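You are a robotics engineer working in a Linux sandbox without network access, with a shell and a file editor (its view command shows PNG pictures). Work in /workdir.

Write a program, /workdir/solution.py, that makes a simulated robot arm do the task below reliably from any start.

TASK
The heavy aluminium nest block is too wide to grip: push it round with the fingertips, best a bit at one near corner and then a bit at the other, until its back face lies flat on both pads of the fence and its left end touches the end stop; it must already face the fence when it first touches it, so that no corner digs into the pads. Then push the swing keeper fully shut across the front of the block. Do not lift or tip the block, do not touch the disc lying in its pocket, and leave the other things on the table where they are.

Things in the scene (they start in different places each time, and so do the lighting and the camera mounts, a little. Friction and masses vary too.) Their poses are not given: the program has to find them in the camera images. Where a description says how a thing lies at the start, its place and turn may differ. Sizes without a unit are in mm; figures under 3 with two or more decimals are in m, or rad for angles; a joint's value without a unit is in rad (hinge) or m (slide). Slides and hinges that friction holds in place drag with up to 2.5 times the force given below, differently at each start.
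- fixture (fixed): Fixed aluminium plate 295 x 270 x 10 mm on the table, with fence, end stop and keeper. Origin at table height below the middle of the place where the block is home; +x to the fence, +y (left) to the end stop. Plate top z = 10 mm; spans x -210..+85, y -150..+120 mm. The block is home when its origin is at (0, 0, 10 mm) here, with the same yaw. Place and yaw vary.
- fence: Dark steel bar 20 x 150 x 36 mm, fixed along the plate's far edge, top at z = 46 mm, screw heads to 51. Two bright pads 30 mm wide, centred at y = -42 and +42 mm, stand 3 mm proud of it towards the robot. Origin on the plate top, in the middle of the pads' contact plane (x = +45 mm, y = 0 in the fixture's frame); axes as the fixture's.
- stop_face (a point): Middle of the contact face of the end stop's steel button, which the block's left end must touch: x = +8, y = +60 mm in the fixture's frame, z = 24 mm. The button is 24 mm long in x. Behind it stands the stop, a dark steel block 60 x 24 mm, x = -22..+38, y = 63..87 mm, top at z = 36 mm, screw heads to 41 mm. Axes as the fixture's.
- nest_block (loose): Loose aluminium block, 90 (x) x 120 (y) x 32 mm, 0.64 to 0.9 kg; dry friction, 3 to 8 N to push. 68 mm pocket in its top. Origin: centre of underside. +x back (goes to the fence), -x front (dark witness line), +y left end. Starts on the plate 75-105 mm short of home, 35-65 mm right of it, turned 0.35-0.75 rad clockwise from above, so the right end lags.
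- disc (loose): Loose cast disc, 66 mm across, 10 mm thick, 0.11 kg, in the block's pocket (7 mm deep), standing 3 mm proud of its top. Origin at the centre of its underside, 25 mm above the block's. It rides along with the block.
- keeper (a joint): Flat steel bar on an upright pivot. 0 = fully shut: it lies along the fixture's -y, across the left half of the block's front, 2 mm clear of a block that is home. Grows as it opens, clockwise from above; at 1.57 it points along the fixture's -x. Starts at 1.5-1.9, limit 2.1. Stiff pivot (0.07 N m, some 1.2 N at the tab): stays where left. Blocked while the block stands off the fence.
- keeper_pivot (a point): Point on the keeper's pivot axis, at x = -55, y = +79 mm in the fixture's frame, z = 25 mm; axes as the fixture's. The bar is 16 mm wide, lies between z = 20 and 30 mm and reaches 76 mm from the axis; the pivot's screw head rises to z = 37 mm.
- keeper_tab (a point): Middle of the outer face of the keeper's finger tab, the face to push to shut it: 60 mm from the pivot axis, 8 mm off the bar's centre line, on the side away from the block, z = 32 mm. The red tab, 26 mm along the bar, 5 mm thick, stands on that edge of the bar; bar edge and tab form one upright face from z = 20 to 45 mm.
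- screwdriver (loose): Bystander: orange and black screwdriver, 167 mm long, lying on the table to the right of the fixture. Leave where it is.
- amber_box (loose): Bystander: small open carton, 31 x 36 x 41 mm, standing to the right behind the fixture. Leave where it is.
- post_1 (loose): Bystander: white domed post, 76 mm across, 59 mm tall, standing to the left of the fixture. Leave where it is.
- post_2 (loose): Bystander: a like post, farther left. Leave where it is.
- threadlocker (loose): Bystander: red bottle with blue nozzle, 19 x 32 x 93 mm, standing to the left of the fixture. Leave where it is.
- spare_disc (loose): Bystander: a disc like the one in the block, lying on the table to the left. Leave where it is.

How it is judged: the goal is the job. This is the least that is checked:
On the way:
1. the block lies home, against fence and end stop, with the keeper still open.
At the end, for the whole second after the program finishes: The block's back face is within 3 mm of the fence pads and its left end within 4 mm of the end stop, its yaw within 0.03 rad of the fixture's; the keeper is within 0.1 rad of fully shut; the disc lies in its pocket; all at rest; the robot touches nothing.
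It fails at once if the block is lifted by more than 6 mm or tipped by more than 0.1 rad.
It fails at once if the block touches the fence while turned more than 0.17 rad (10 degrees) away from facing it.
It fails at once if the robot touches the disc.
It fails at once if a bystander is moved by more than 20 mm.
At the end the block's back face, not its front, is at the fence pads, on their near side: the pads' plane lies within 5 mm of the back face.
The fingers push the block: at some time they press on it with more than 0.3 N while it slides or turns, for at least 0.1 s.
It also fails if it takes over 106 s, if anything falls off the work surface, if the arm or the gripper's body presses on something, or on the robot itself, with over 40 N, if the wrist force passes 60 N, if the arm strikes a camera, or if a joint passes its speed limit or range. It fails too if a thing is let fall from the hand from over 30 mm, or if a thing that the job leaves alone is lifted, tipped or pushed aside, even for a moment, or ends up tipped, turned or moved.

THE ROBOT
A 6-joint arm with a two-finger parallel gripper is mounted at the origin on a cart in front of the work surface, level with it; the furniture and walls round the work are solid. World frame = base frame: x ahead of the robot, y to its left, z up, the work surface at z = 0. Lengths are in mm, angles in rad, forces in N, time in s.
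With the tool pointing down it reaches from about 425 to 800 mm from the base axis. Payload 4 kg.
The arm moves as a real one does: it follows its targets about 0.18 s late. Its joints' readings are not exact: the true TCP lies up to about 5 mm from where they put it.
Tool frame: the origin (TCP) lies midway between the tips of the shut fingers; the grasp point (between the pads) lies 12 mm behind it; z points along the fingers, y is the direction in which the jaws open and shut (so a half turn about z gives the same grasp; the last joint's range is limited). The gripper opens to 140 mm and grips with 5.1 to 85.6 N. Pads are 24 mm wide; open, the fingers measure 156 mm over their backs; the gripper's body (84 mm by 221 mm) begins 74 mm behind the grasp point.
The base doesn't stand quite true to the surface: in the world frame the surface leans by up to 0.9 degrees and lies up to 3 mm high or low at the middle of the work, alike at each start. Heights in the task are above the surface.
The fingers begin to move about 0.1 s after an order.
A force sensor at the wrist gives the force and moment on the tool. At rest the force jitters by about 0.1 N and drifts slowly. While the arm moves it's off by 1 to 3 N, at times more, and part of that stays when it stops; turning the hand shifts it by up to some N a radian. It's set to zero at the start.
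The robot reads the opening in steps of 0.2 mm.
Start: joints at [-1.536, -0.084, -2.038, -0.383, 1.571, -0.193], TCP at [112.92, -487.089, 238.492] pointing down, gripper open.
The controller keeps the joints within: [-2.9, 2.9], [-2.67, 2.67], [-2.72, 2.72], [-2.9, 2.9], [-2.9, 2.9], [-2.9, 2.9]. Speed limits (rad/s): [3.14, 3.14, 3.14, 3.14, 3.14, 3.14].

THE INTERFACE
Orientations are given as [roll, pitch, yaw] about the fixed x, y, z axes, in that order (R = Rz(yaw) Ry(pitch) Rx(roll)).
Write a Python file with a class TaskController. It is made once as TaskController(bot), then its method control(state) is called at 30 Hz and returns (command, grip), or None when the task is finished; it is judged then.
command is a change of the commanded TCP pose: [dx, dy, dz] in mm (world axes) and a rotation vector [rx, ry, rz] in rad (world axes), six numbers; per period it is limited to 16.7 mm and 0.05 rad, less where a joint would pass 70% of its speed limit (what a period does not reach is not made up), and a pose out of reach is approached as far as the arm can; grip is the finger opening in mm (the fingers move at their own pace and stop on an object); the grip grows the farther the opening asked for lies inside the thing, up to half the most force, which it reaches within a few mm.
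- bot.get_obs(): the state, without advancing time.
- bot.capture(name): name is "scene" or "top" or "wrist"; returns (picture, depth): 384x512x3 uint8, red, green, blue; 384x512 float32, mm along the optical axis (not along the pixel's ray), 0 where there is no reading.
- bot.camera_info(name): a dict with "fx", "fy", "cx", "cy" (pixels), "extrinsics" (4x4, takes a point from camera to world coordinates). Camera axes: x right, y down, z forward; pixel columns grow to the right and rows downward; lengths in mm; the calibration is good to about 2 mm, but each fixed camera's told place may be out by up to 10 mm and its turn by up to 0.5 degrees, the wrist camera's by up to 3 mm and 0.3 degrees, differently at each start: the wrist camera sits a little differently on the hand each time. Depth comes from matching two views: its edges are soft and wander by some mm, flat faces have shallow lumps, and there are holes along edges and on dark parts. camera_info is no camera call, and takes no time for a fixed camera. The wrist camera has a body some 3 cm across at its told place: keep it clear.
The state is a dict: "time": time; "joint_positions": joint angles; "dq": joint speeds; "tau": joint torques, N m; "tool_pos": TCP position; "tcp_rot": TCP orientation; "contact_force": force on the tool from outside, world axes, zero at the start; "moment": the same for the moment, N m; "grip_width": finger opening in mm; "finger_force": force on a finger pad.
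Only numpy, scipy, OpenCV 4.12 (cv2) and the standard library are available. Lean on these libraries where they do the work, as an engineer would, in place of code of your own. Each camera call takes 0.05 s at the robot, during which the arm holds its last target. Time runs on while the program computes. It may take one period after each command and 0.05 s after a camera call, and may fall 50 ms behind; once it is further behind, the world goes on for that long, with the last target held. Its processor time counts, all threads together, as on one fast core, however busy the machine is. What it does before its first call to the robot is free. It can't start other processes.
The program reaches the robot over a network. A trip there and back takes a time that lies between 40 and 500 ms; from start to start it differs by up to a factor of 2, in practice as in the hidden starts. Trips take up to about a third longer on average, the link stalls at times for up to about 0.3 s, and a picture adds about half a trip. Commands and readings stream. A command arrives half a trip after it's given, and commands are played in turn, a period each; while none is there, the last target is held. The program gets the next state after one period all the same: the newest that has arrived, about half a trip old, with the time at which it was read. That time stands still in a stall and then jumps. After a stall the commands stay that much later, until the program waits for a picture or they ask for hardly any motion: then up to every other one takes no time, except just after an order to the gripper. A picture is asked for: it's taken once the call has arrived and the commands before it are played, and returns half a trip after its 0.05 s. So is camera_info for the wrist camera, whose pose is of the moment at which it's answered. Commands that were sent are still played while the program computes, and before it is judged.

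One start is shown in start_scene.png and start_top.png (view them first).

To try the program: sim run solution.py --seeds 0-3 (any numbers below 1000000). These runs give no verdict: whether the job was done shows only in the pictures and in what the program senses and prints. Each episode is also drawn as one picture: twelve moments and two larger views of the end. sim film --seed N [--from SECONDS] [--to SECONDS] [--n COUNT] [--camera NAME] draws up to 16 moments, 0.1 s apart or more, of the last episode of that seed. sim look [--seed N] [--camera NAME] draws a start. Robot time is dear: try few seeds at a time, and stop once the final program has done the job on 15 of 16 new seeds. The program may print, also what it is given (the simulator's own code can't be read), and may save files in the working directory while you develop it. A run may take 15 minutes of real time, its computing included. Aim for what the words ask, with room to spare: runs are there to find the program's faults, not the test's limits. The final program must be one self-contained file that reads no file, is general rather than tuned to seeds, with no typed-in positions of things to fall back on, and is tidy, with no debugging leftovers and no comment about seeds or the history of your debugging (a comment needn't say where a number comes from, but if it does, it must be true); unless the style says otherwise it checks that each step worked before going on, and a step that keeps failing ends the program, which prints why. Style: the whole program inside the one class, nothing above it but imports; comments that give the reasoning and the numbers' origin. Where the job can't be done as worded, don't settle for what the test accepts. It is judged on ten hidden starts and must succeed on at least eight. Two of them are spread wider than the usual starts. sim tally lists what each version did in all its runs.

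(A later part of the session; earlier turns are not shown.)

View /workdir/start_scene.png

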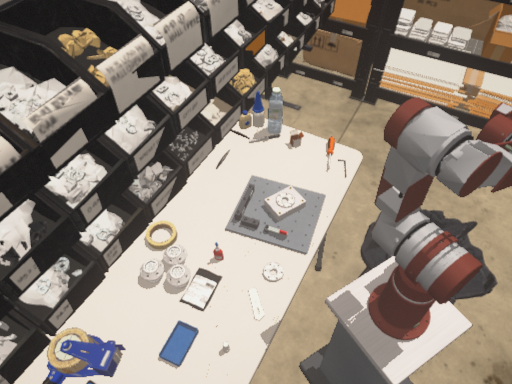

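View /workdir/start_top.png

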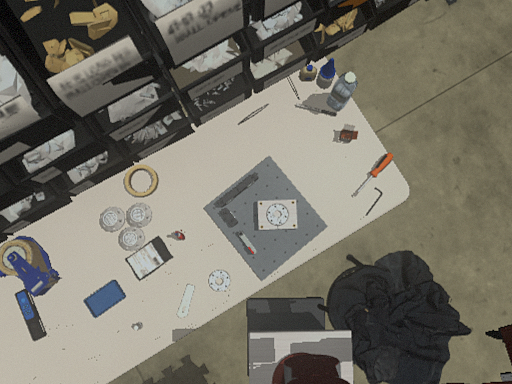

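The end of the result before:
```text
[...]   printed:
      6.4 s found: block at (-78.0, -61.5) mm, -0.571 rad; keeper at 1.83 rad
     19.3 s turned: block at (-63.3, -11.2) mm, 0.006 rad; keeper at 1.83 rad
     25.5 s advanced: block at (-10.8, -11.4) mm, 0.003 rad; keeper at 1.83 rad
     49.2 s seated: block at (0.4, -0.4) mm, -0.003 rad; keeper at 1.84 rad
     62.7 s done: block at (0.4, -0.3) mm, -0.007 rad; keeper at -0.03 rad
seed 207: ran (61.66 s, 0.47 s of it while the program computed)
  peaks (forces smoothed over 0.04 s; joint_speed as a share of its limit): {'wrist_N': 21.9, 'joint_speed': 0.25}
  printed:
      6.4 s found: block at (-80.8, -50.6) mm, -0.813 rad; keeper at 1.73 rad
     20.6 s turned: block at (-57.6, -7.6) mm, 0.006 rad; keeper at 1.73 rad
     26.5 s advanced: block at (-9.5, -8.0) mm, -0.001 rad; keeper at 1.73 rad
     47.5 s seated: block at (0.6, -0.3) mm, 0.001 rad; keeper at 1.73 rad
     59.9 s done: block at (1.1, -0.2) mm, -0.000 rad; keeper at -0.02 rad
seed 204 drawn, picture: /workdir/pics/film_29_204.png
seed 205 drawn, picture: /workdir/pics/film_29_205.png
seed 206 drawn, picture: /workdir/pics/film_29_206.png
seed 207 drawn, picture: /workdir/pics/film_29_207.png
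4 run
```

```bash
cd /workdir; sim run solution.py --seeds 208-211; sim run solution.py --seeds 212-215; sim tally
python3 - <<'E'
import cv2,glob,numpy as np
f=[glob.glob(f'/workdir/pics/film_*_{s}.png')[0] for s in range(200,216)]
I=[cv2.imread(x) for x in f]
W=[cv2.resize(i[685:965,60:480],(480,320)) for i in I]
cv2.imwrite('/workdir/a.png',np.vstack([np.hstack(W[k:k+4]) for k in range(0,16,4)]))
# start vs. end of the scene view, to show anything that moved
D=[cv2.resize(np.clip(cv2.absdiff(i[0:225,0:300],i[450:675,900:1200]).astype(int)*2+i[0:225,0:300]//5,0,255).astype('u1')[40:215,60:260],(480,420)) for i in I]
cv2.imwrite('/workdir/b.png',np.vstack([np.hstack(D[k:k+4]) for k in range(0,16,4)]))
E
```

View /workdir/a.png

View /workdir/b.png

```text
seed 208: ran (62.31 s, 0.47 s of it while the program computed)
  peaks (forces smoothed over 0.04 s; joint_speed as a share of its limit): {'wrist_N': 23.13, 'joint_speed': 0.26}
  printed:
      6.5 s found: block at (-76.8, -41.3) mm, -0.546 rad; keeper at 1.50 rad
     17.6 s turned: block at (-65.0, -11.4) mm, 0.018 rad; keeper at 1.50 rad
     24.0 s advanced: block at (-10.9, -13.1) mm, -0.002 rad; keeper at 1.50 rad
     48.1 s seated: block at (0.3, -0.3) mm, -0.003 rad; keeper at 1.49 rad
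     60.5 s done: block at (0.2, -0.2) mm, -0.001 rad; keeper at -0.02 rad
seed 209: ran (65.63 s, 0.47 s of it while the program computed)
  peaks (forces smoothed over 0.04 s; joint_speed as a share of its limit): {'wrist_N': 24.24, 'joint_speed': 0.26}
  printed:
      6.2 s found: block at (-100.8, -42.6) mm, -0.634 rad; keeper at 1.49 rad
     20.4 s turned: block at (-80.7, -8.9) mm, 0.000 rad; keeper at 1.49 rad
     27.2 s advanced: block at (-11.9, -9.1) mm, 0.006 rad; keeper at 1.49 rad
     50.9 s seated: block at (0.4, -0.1) mm, 0.007 rad; keeper at 1.48 rad
     63.8 s done: block at (0.7, -0.4) mm, 0.005 rad; keeper at -0.02 rad
seed 210: ran (68.66 s, 0.5 s of it while the program computed)
  peaks (forces smoothed over 0.04 s; joint_speed as a share of its limit): {'wrist_N': 17.03, 'joint_speed': 0.25}
  printed:
      6.4 s found: block at (-105.0, -48.1) mm, -0.749 rad; keeper at 1.85 rad
     20.5 s turned: block at (-85.2, -11.2) mm, 0.003 rad; keeper at 1.85 rad
     27.4 s advanced: block at (-13.7, -11.4) mm, 0.003 rad; keeper at 1.85 rad
     52.6 s seated: block at (1.2, -0.2) mm, -0.002 rad; keeper at 1.84 rad
     67.0 s done: block at (0.4, -0.2) mm, -0.005 rad; keeper at -0.03 rad
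seed 211: ran (63.06 s, 0.47 s of it while the program computed)
  peaks (forces smoothed over 0.04 s; joint_speed as a share of its limit): {'wrist_N': 21.09, 'joint_speed': 0.27}
  printed:
      6.4 s found: block at (-95.5, -34.7) mm, -0.700 rad; keeper at 1.70 rad
     18.8 s turned: block at (-75.0, -8.5) mm, 0.017 rad; keeper at 1.70 rad
     25.4 s advanced: block at (-10.8, -9.9) mm, -0.004 rad; keeper at 1.70 rad
     48.5 s seated: block at (0.1, -0.1) mm, 0.002 rad; keeper at 1.70 rad
     61.3 s done: block at (0.0, -0.1) mm, 0.002 rad; keeper at -0.02 rad
seed 208 drawn, picture: /workdir/pics/film_33_208.png
seed 209 drawn, picture: /workdir/pics/film_33_209.png
seed 210 drawn, picture: /workdir/pics/film_33_210.png
seed 211 drawn, picture: /workdir/pics/film_33_211.png
4 run
seed 212: ran (70.13 s, 0.46 s of it while the program computed)
  peaks (forces smoothed over 0.04 s; joint_speed as a share of its limit): {'wrist_N': 16.96, 'joint_speed': 0.25}
  printed:
      6.5 s found: block at (-99.6, -60.2) mm, -0.664 rad; keeper at 1.73 rad
     19.6 s turned: block at (-82.6, -8.3) mm, 0.011 rad; keeper at 1.73 rad
     26.4 s advanced: block at (-15.0, -9.2) mm, -0.000 rad; keeper at 1.73 rad
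     53.6 s seated: block at (-0.1, 0.1) mm, -0.002 rad; keeper at 1.71 rad
     68.4 s done: block at (-0.1, -0.3) mm, 0.002 rad; keeper at -0.02 rad
seed 213: ran (65.55 s, 0.45 s of it while the program computed)
  peaks (forces smoothed over 0.04 s; joint_speed as a share of its limit): {'wrist_N': 20.88, 'joint_speed': 0.27}
  printed:
      6.2 s found: block at (-93.2, -40.2) mm, -0.880 rad; keeper at 1.60 rad
     21.4 s turned: block at (-65.0, -9.6) mm, -0.009 rad; keeper at 1.60 rad
     27.6 s advanced: block at (-12.4, -9.9) mm, -0.006 rad; keeper at 1.60 rad
     51.1 s seated: block at (-0.0, -0.4) mm, -0.005 rad; keeper at 1.60 rad
     63.9 s done: block at (-0.0, -0.3) mm, -0.007 rad; keeper at -0.01 rad
seed 214: ran (69.12 s, 0.47 s of it while the program computed)
  peaks (forces smoothed over 0.04 s; joint_speed as a share of its limit): {'wrist_N': 23.92, 'joint_speed': 0.26}
  printed:
      6.8 s found: block at (-91.2, -40.3) mm, -0.908 rad; keeper at 1.86 rad
     22.9 s turned: block at (-62.3, -10.1) mm, -0.005 rad; keeper at 1.86 rad
     29.2 s advanced: block at (-11.1, -10.0) mm, -0.002 rad; keeper at 1.86 rad
     53.7 s seated: block at (-0.0, 0.0) mm, -0.002 rad; keeper at 1.85 rad
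     67.3 s done: block at (0.6, 0.1) mm, 0.001 rad; keeper at -0.01 rad
seed 215: ran (67.6 s, 0.44 s of it while the program computed)
  peaks (forces smoothed over 0.04 s; joint_speed as a share of its limit): {'wrist_N': 17.23, 'joint_speed': 0.24}
  printed:
      6.5 s found: block at (-88.7, -62.7) mm, -0.686 rad; keeper at 1.56 rad
     21.3 s turned: block at (-72.0, -9.5) mm, 0.001 rad; keeper at 1.56 rad
     27.8 s advanced: block at (-11.5, -9.4) mm, 0.004 rad; keeper at 1.56 rad
     52.7 s seated: block at (0.6, -0.2) mm, 0.002 rad; keeper at 1.55 rad
     65.9 s done: block at (0.9, -0.3) mm, 0.005 rad; keeper at -0.02 rad
seed 212 drawn, picture: /workdir/pics/film_37_212.png
seed 213 drawn, picture: /workdir/pics/film_37_213.png
seed 214 drawn, picture: /workdir/pics/film_37_214.png
seed 215 drawn, picture: /workdir/pics/film_37_215.png
4 run
version 1, probe.py: 4 runs, on seeds 0-3; peak wrist force 0 N, highest fall 0 mm, largest shift of a thing to be left alone 0 mm
version 2, probe2.py: 3 runs, on seeds 0-2; peak wrist force 1 N, highest fall 0 mm, largest shift of a thing to be left alone 0 mm
version 3, e1.py: 3 runs, on seeds 0-2; peak wrist force 29 N, highest fall 0 mm, largest shift of a thing to be left alone 0 mm
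version 4, e1.py: 3 runs, on seeds 0-2; peak wrist force 30 N, highest fall 0 mm, largest shift of a thing to be left alone 0 mm
version 5, e1.py: 4 runs, on seeds 4-7; peak wrist force 24 N, highest fall 0 mm, largest shift of a thing to be left alone 0 mm
version 6, solution.py: 4 runs, on seeds 100-103; peak wrist force 20 N, highest fall 0 mm, largest shift of a thing to be left alone 0 mm
version 7, solution.py as it stands: 16 runs, on seeds 200-215; peak wrist force 27 N, highest fall 0 mm, largest shift of a thing to be left alone 1 mm
```

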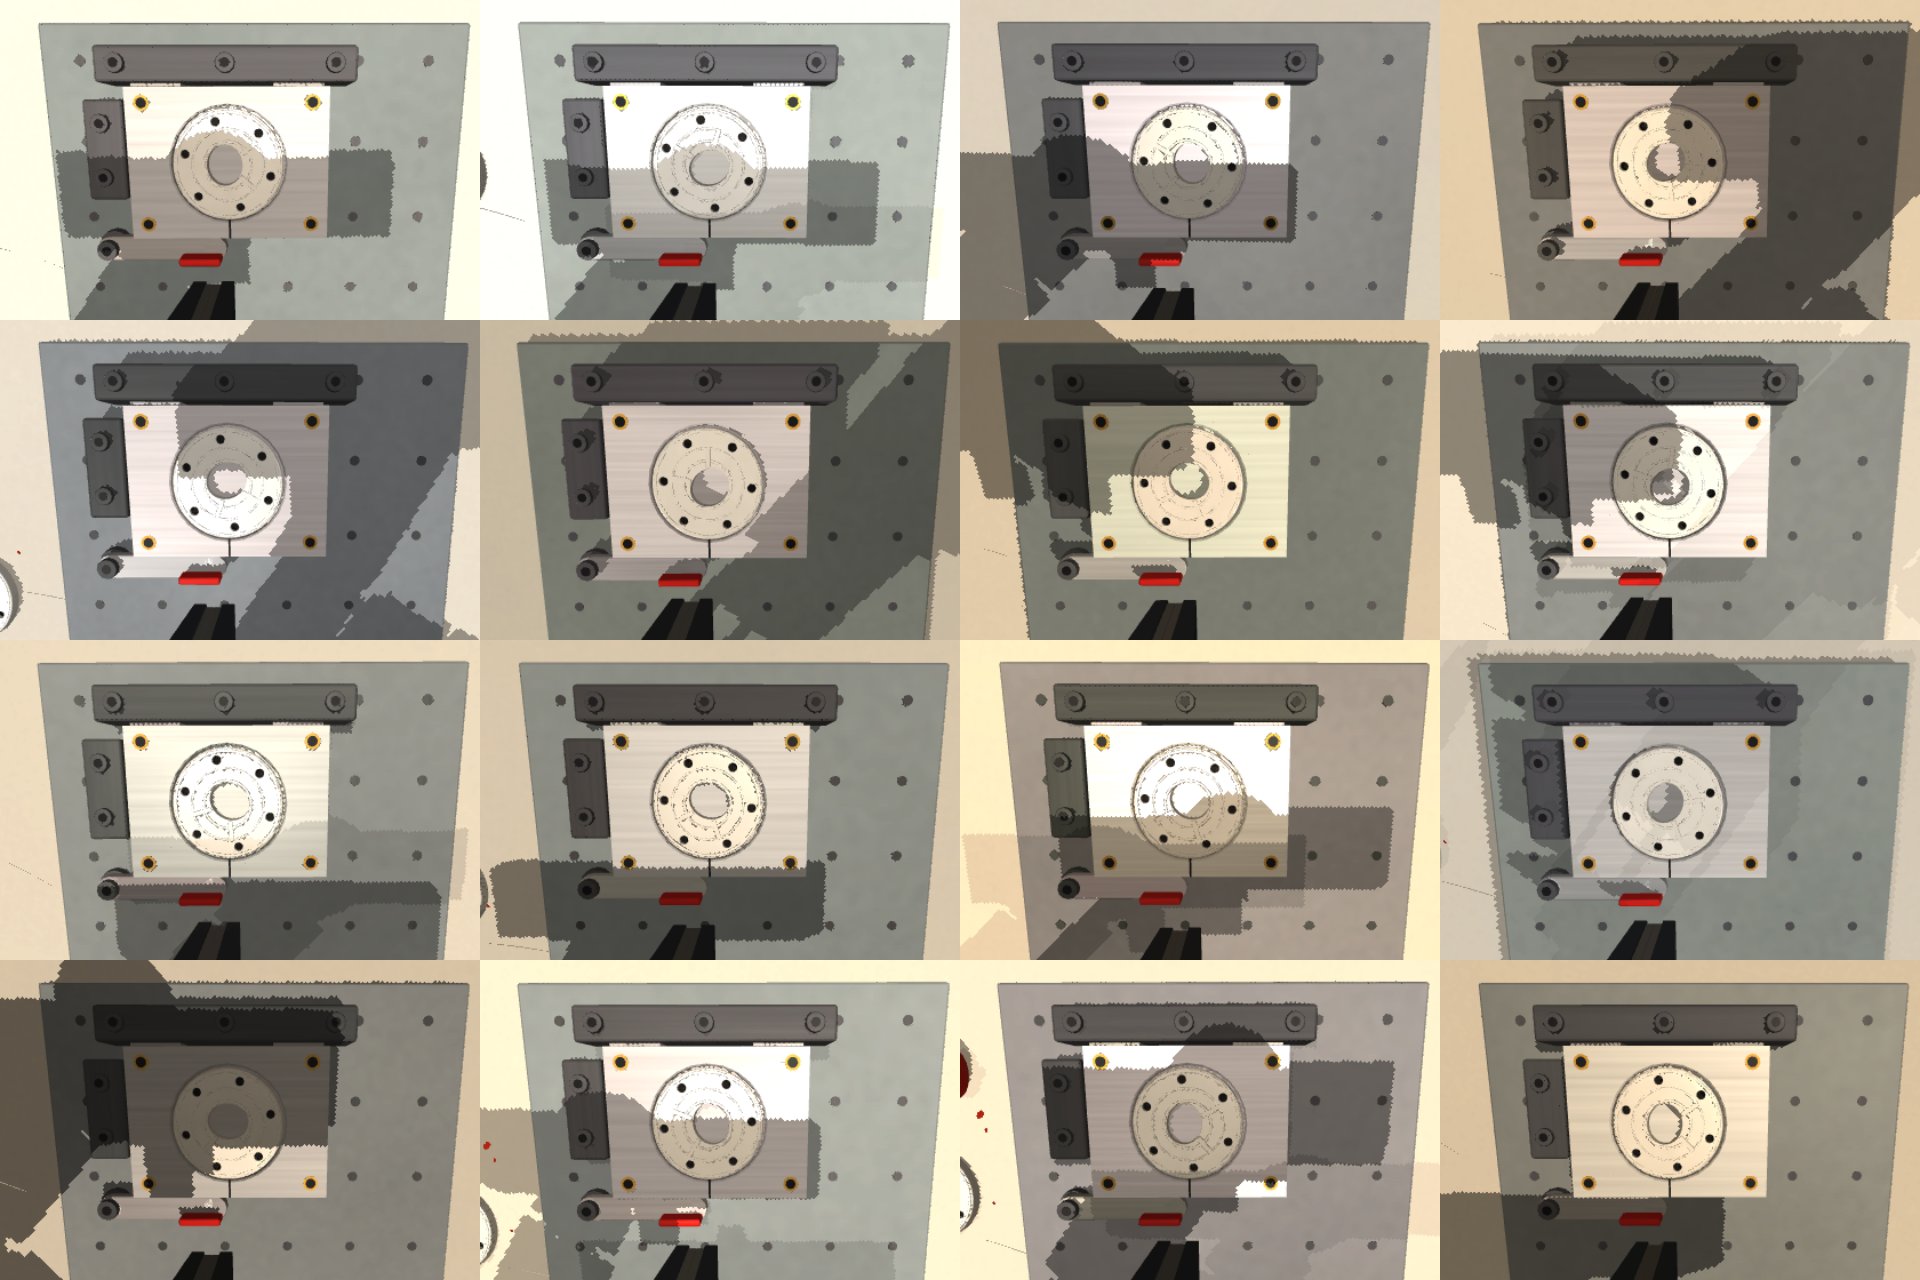

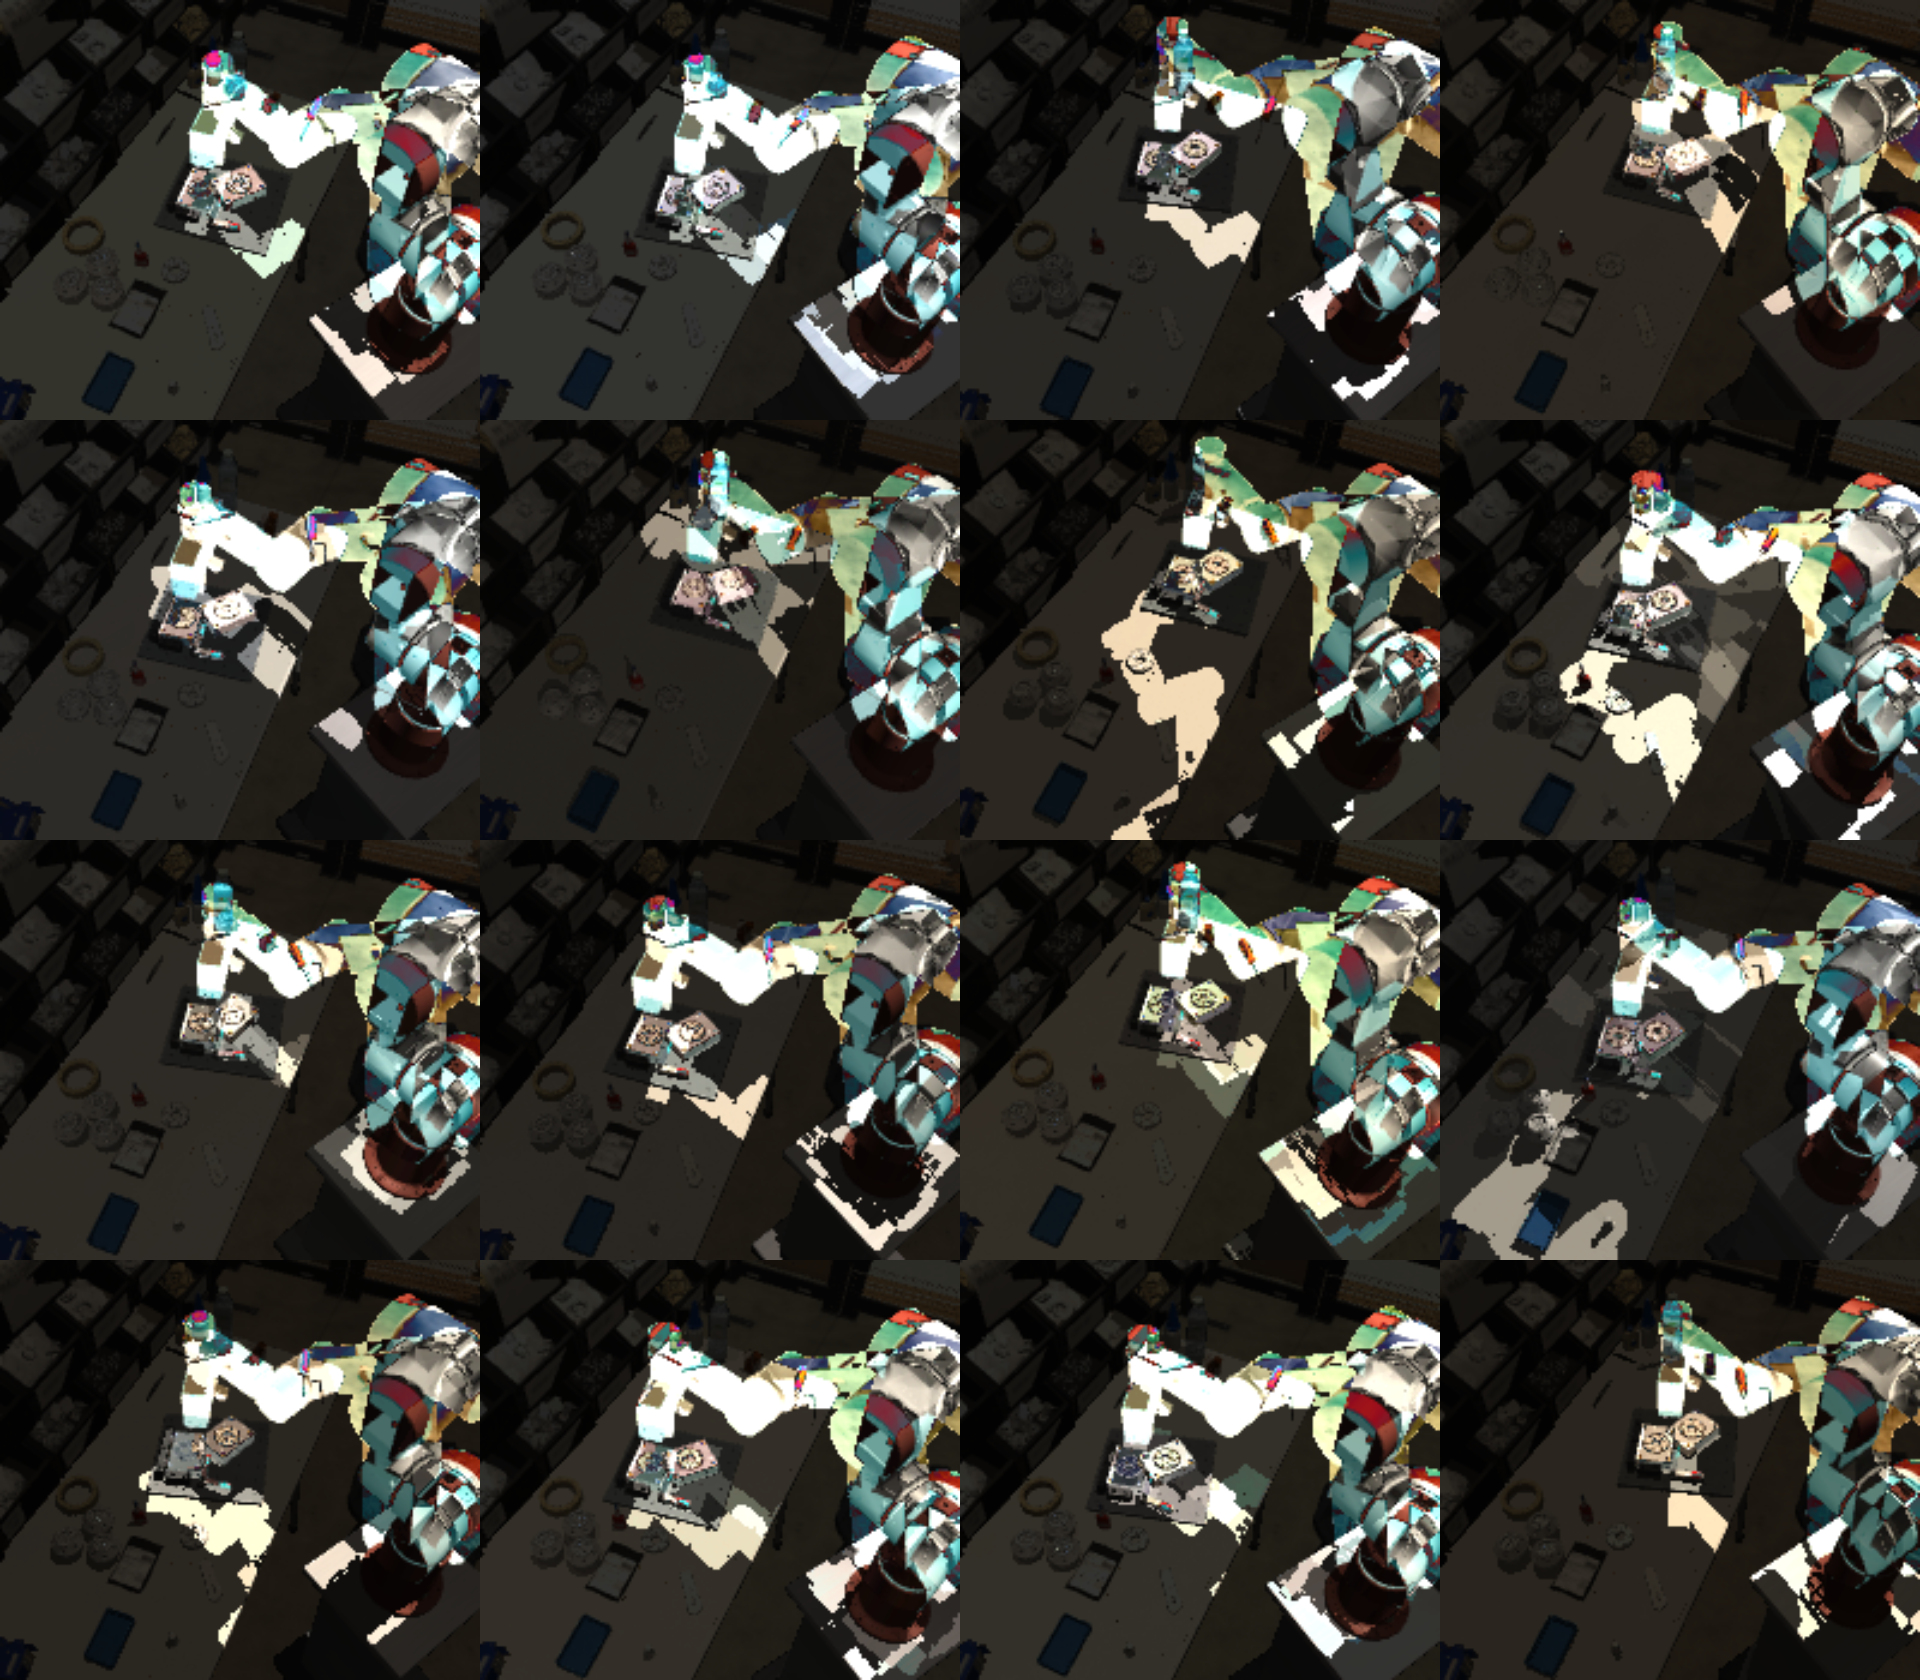

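```bash
cd /workdir; sim film --seed 205 --n 16 --camera top; sim film --seed 203 --n 16 --camera top; python3 - <<'E'
import cv2,glob,numpy as np
for s in (205,203):
    i=cv2.imread(glob.glob(f'/workdir/pics/film_*_{s}.png')[0]); f=[i[r*225:(r+1)*225,c*300:(c+1)*300].astype(int) for r in range(3) for c in range(4)]
    print(s,[int(abs(x-f[0])[135:155,118:136].sum()) for x in f])
E
ls -t pics | head -2
```

```text
picture: /workdir/pics/part_1_205.png
picture: /workdir/pics/part_2_203.png
205 [0, 3, 3, 3, 3, 3, 3, 3, 3, 3, 3, 3]
203 [0, 0, 0, 0, 0, 0, 0, 0, 0, 0, 0, 0]
part_2_203.png
part_1_205.png
```

```bash
cd /workdir; python3 - <<'E'
import cv2,glob,numpy as np
for s in (205,203):
    i=cv2.imread(glob.glob(f'/workdir/pics/film_*_{s}.png')[0]); f=[i[r*225:(r+1)*225,c*300:(c+1)*300].astype(int) for r in range(3) for c in range(4)]
    print(s,[int(abs(x-f[0])[132:155,112:130].sum()) for x in f])
E
sim film --seed 205 --from 0 --to 3 --n 16 --camera scene
```

View /workdir/pics/part_1_205.png

```text
205 [0, 3, 3, 3, 3, 3, 3, 3, 3, 3, 3, 3]
203 [0, 1, 1, 1, 1, 1, 1, 1, 1, 1, 1, 1]
picture: /workdir/pics/part_3_205.png
```

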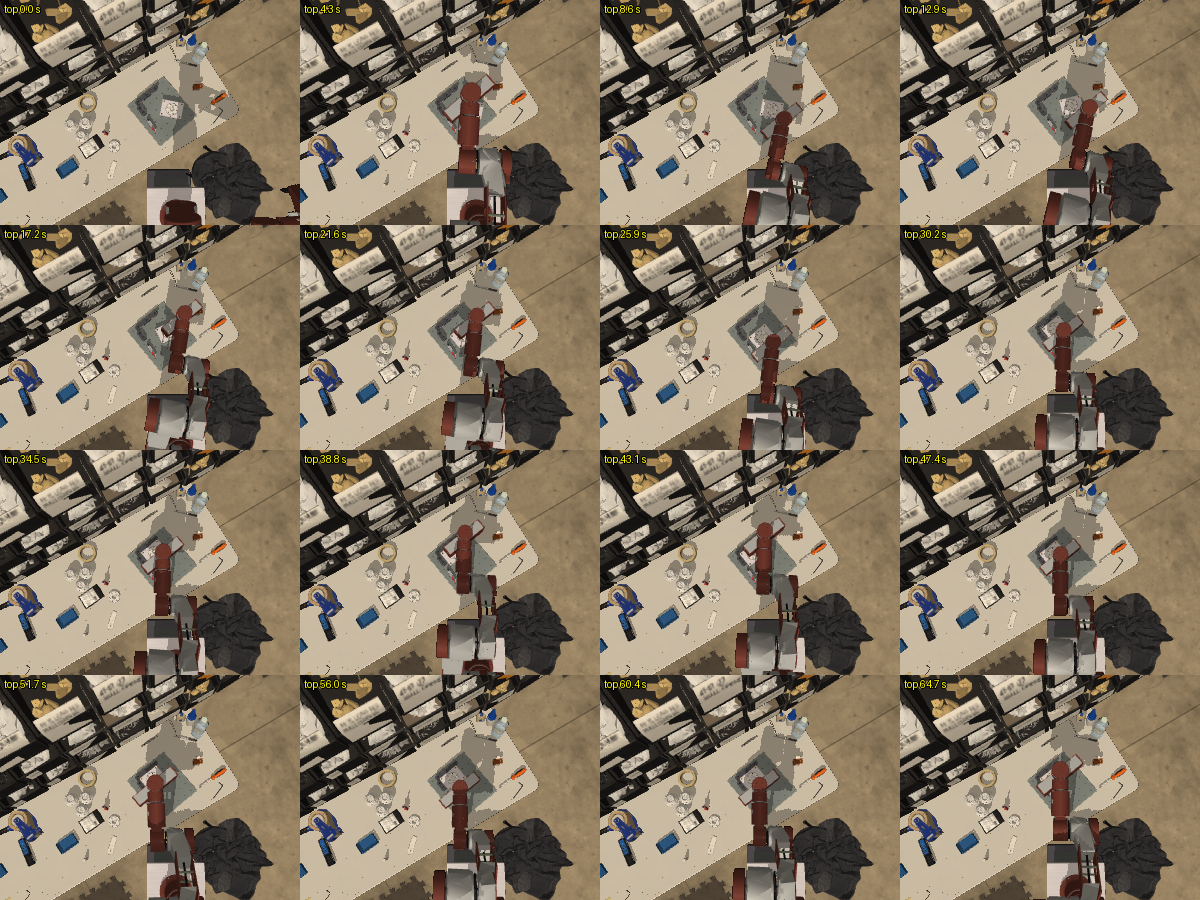

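```bash
cd /workdir; for s in $(seq 200 215); do sim film --seed $s --n 4 --camera top | cut -d' ' -f2; done > l.txt; python3 - <<'E'
import cv2,numpy as np
D=[]
for p in open('/workdir/l.txt').read().split():
    i=cv2.imread(p); H,W=i.shape[:2]
    if W/H>3: f=[i[:,k*W//4:(k+1)*W//4] for k in range(4)]
    else: f=[i[r*H//2:(r+1)*H//2,c*W//2:(c+1)*W//2] for r in (0,1) for c in (0,1)]
    a,b=f[0],f[3]; h,w=a.shape[:2]
    d=(a*.6).astype('u1'); d[cv2.absdiff(a,b).max(2)>12]=(255,0,255)
    D.append(cv2.resize(d[int(h*.15):int(h*.8),int(w*.17):int(w*.85)],(500,360),interpolation=cv2.INTER_NEAREST))
print(i.shape)
cv2.imwrite('/workdir/b.png',np.vstack([np.hstack(D[k:k+4]) for k in range(0,16,4)]))
E
```

View /workdir/b.png

```text
(900, 1200, 3)
```

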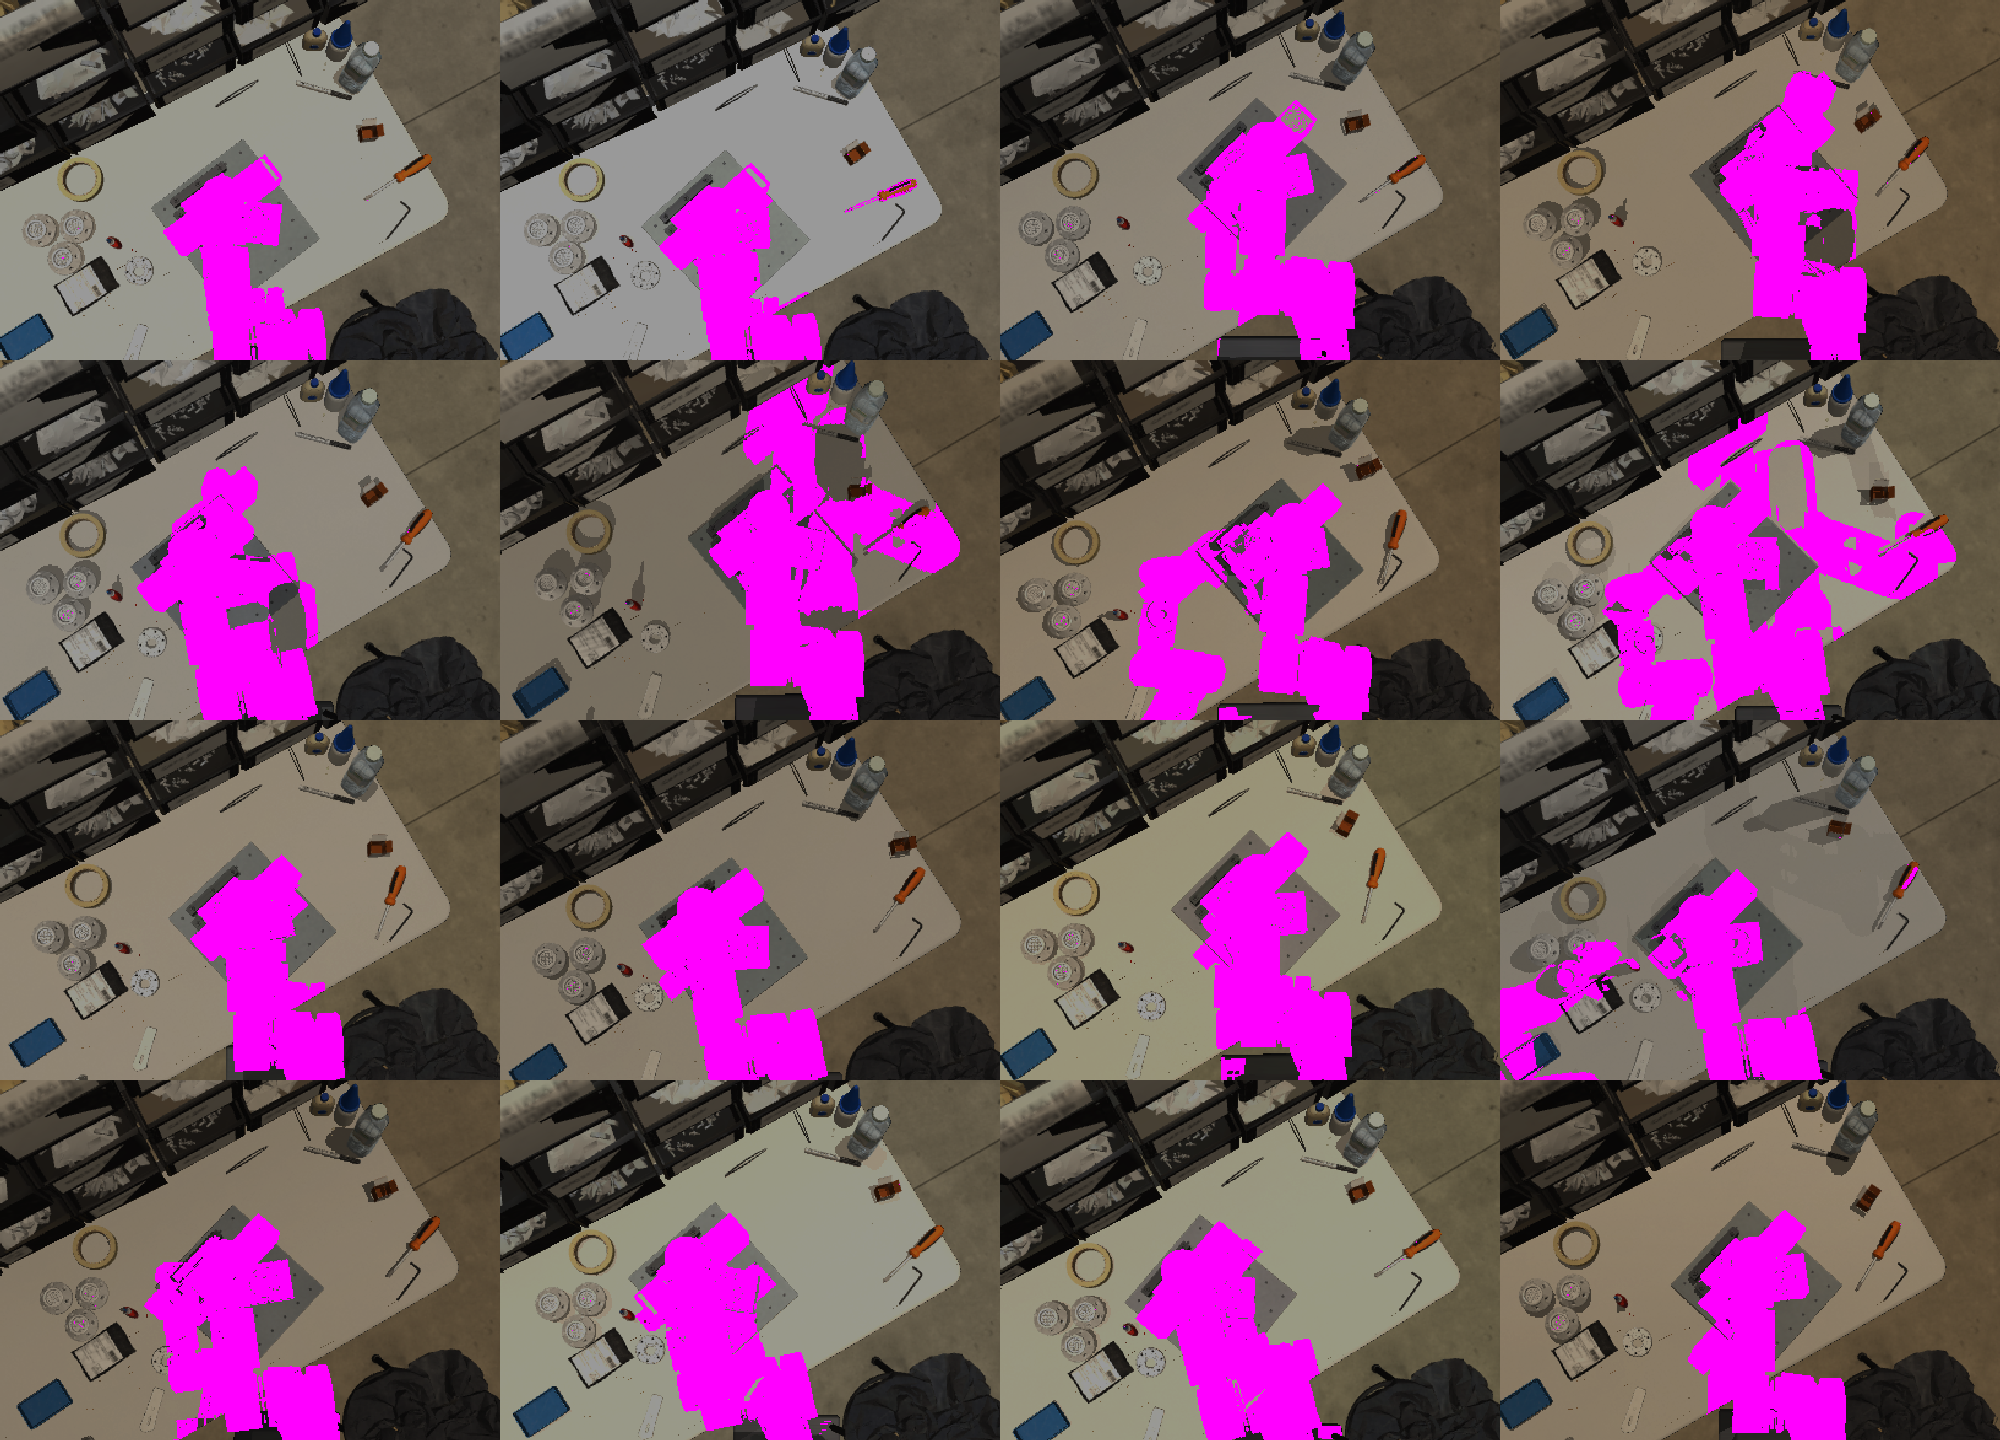

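```bash
cd /workdir; for s in 201 211; do for r in "0 1.5" "4 60"; do set -- $r; p=$(sim film --seed $s --from $1 --to $2 --n 4 --camera top | cut -d' ' -f2); python3 - $p $s "$r" <<'E'
import cv2,sys
i=cv2.imread(sys.argv[1]); f=[i[r*450:(r+1)*450,c*600:(c+1)*600][175:250,385:465] for r in (0,1) for c in (0,1)]
print(sys.argv[2:],[int((cv2.absdiff(x,f[0]).max(2)>12).sum()) for x in f])
E
done; done; rm -f e1.py a.png b.png f?.png l.txt; python3 -m py_compile solution.py; grep -n -i "seed\|dbg\|debug" solution.py; sed -n 1,215p solution.py
```

```text
['201', '0 1.5'] [0, 202, 138, 185]
['201', '4 60'] [0, 2, 2, 3]
['211', '0 1.5'] [0, 0, 6, 71]
['211', '4 60'] [0, 0, 0, 1]
import cv2
import numpy as np
from scipy import ndimage
from scipy.optimize import least_squares
from scipy.spatial.transform import Rotation


class TaskController:
    """Push the nest block home with the fingertips, then swing the keeper shut.

    1. The top camera finds the fixture roughly; the wrist camera then measures it and the block.
    2. Well away from the fence the block is turned by short pushes, with a picture after each:
       at a near corner, then on the right end, which also brings it over to the left.
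    3. With a fingertip near each near corner it is pushed square, then pressed on the fence pads,
       on the end stop and on the pads again, each time until the wrist feels it seated.
    4. The fingertips follow the keeper's tab round its arc.

    The hand keeps the fixture's yaw throughout. That holds the wrist camera over the block and
    the force sensor's offset steady. Positions are in the fixture's frame (mm, rad) unless called
    world, and planar poses are (x, y, yaw). Steps are generators that yield one command a period.
    """

    RATE = 30

    # From the task's description: outlines (x from, x to, y from, y to) and heights.
    PLATE = (-210, 85, -150, 120)
    FENCE = (48, 68, -75, 75)
    STOP = (-22, 38, 63, 87)
    BLOCK = (-45, 45, -60, 60)
    KEEPER = (-8, 8, -76, 8)        # the shut bar, about its pivot
    PLATE_TOP, FENCE_TOP, STOP_TOP, BLOCK_TOP = 10, 46, 36, 42
    PADS_X = 45
    PIVOT = np.array([-55.0, 79.0])
    TAB_RADIUS, BAR_HALF_WIDTH = 60, 8
    BLOCK_HALF = np.array([45.0, 60.0])
    FINGER_HALF = np.array([12.0, 8.0])     # shut tips: 24 mm wide, 156 - 140 mm over their backs

    FRONT, RIGHT = (1, 0), (0, 1)           # the block's faces, named by their inward normals
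    PUSH_Z = 23         # 13 mm above the plate, and low enough to meet the keeper's bar
    CLEAR_Z = 68        # 17 mm above the fixture's highest screw heads, 23 above the disc
    # Camera and arm errors together misplace the fingertips by up to about 5 mm.
    STAND_OFF = 12      # so the fingers come down this far from a face,
    CREEP = 9           # and go this last stretch to a hard stop by feel
    CORNER_MARGIN = 12  # pushes stay this far from a corner so that the tip cannot slip off
    LANE_Y = -10        # on its way to the fence the block passes the end stop by 10 mm
    SQUARE = 0.06       # yaw that counts as facing the fence; 0.17 would dig into the pads
    SPREAD = 76         # this opening puts the fingertips opposite the pads at y = +-42
    # A push with lever arm d turns the block by d / GYRATION^2 per mm that its centre moves.
    # Trial pushes gave about 47 mm at the near corner and 55 mm on the right end.
    GYRATION = 52.0
    SEAT_MARGIN = 5     # N above the force that slides a thing: then it has met its stop
    KEEPER_DRAG = 3     # N at the tab at most: 2.5 times 1.2 N
    OVERVIEW = (-75, -15, 270)      # fingertip place from which the camera sees the whole plate
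    HOME_VIEW = (-48, -5, 160)      # and from which it sees its far half, shut keeper included

    def __init__(self, bot):
        self.bot = bot
        self.state = None
        self.grip = 0.0
        self.target = self.hand = None      # commanded TCP place and orientation, world
        self.origin = self.axes = None      # fixture frame, world
        self.block = self.keeper = None     # as last seen
        self.block_drag = None              # force that slides the block, as felt
        self.pushing = None                 # direction in which the fingertips lean on something
        self.face = None                    # face of the block that is being nudged
        self.steps = self.run()

    def control(self, state):
        self.state = state
        command = next(self.steps, None)
        return None if command is None else (command, self.grip)

    # ----------------------------------------------------------------- the job

    def run(self):
        try:
            yield from self.survey()
            yield from self.turn_block()
            yield from self.advance_block()
            yield from self.seat_block()
            yield from self.shut_keeper()
            self.report("done")
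        except RuntimeError as error:
            print(f"stopped: {error}")
            if self.target is not None:
                yield from self.lift()
                yield from self.settle()

    def report(self, step):
        x, y, yaw = self.block
        print(f"{self.state['time']:5.1f} s {step}: block at ({x:.1f}, {y:.1f}) mm, "
              f"{yaw:.3f} rad; keeper at {self.keeper:.2f} rad")

    def survey(self):
        """Swing the hand over the fixture and measure fixture, block and keeper."""
        self.find_fixture()
        self.adopt_readings()
        # Round the base rather than straight across it, which would fold the arm up.
        ends = self.target, self.to_world(self.OVERVIEW)
        radius, bearing, z = np.linspace(*[(np.hypot(x, y), np.arctan2(y, x), z) for x, y, z in ends], 40).T
        path = np.c_[radius * np.cos(bearing), radius * np.sin(bearing), z]
        yield from self.follow(path, 450, self.turn_to_fixture())
        # The arm starts some mm off its target and only catches up once it moves. Here it has
        # come to rest on the target, so from now on adding up the commands keeps track of it.
        yield from self.wait(0.8)
        yield from self.settle(tolerance=20)
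        self.adopt_readings()
        yield from self.measure(self.read_overview)
        # On the way down, true the hand to the fixture as now measured.
        yield from self.follow(self.target - (0, 0, 60), 250, self.turn_to_fixture())
        self.report("found")

    def turn_block(self):
        """Nudge the block until it faces the fence and lies in the lane past the end stop."""
        end_lever, corner_lever = self.BLOCK_HALF - self.CORNER_MARGIN
        spin = self.GYRATION ** 2
        for _ in range(16):
            _, y, yaw = self.block
            to_lane = self.LANE_Y - y
            # Pushing the right end over to the lane can take out only so much of the turn;
            # the near corner has to do the rest first. A fifth is kept back for steering.
            end_suffices = abs(yaw) < max(0.8 * to_lane * end_lever / spin, self.SQUARE)
            if to_lane > 3 and (end_suffices or self.face == self.RIGHT):
                lever = np.clip(-1.3 * yaw * spin / to_lane, -end_lever, end_lever)
                yield from self.nudge(self.RIGHT, lever, min(to_lane, 18))
            elif abs(yaw) > self.SQUARE:
                length = min(abs(yaw) * spin / corner_lever, 11)
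                yield from self.nudge(self.FRONT, -np.sign(yaw) * corner_lever, length)
            else:
                self.report("turned")
                return
        raise RuntimeError("the block does not come round to face the fence")

    def advance_block(self):
        """Push with a fingertip near each near corner, which squares the block, to near the fence."""
        x, y, _ = self.block
        if y > -3:
            raise RuntimeError("the block lies too far left to pass the end stop")
        behind = self.BLOCK_HALF[0] + self.FINGER_HALF[0]
        goal = max(x, -12)      # halt short of the pads to check the yaw before they are touched
        yield from self.set_down((x - behind - self.STAND_OFF - 3, y), self.SPREAD)
        yield from self.settle()
        free = np.array(self.state["contact_force"])
        self.pushing = np.array(self.FRONT)
        yield from self.move((goal - behind, y, self.PUSH_Z), 45)
        # The reading trails the motion, so this is the force while the block still slides.
        self.block_drag = np.clip((free - self.state["contact_force"]) @ self.axes[:, 0], 3, 8)
        yield from self.track_block(np.array([goal, y, 0]))
        if abs(self.block[2]) > self.SQUARE:
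            raise RuntimeError("the block is not square enough to meet the fence")
        self.report("advanced")

    def seat_block(self):
        """Press the block on the pads and the end stop, and see that it lies home."""
        # Sliding to the stop can ease the block off the pads, so the pads come last again.
        faces = (self.FRONT, self.RIGHT, self.FRONT)
        for _ in range(3):
            for face in faces:
                yield from self.press_block(face)
            yield from self.inspect()
            if self.block_is_home():
                self.report("seated")
                return
            faces = (self.RIGHT, self.FRONT)
        raise RuntimeError(f"the block does not go home: it lies at {self.block.round(2)}")

    def press_block(self, face):
        """Push the middle of a face until the block is up against the fence or the end stop."""
        normal = np.array(face, float)
        reach = normal * (self.BLOCK_HALF + self.FINGER_HALF)
        if self.pushing is None or self.pushing @ normal < 0.5:
            start = self.block[:2] - reach - self.STAND_OFF * normal
            yield from self.set_down(start, self.SPREAD if face == self.FRONT else 0)
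        else:
            yield from self.back_off()
        self.block[:2] -= normal * (self.block[:2] @ normal)    # where the block will end up
        yield from self.press(self.block[:2] - reach, normal, self.block_drag)

    def block_is_home(self):
        """The task allows 3 mm, 4 mm and 0.03 rad; a third of each is left for measuring error."""
        return bool((abs(self.block) < (2.0, 2.7, 0.02)).all())

    def shut_keeper(self):
        """Sweep the tab round, press it against its shut end, and see that all is in place."""
        for _ in range(3):
            yield from self.set_down(self.behind_tab(self.keeper, self.STAND_OFF), 0)
            early = self.CREEP / self.TAB_RADIUS
            if self.keeper > early:
                arc = [(*self.behind_tab(a), self.PUSH_Z) for a in np.linspace(self.keeper, early, 30)]
                yield from self.move(arc, 50)
            self.pushing = np.array([1.0, 0.0])
            yield from self.back_off()
            yield from self.press(self.behind_tab(0), np.array([1.0, 0.0]), self.KEEPER_DRAG)
            yield from self.inspect()
            if not self.block_is_home():
                raise RuntimeError(f"the block has left home: it lies at {self.block.round(2)}")
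            if self.keeper < 0.04:      # 0.1 is allowed, and a shut keeper reads about 0.02 low
                return
        raise RuntimeError(f"the keeper does not shut: it stands at {self.keeper:.2f} rad")

    def behind_tab(self, angle, gap=0):
        """Place for the fingertips to touch the tab's outer face with the keeper at this angle."""
        along = np.array([-np.sin(angle), -np.cos(angle)])
        out = np.array([-np.cos(angle), np.sin(angle)])
        return (self.PIVOT + self.TAB_RADIUS * along
                + (self.BAR_HALF_WIDTH + self.FINGER_HALF @ abs(out) + gap) * out)

    # ----------------------------------------------------------------- pushing

    def nudge(self, face, lever, length):
        """Push square to a face so that the block's centre moves by length, then look.

        lever is the contact's distance to the right of the face's middle, so a positive one turns
        the block anticlockwise. The fingertip follows the contact point as the block swings.
        """
```

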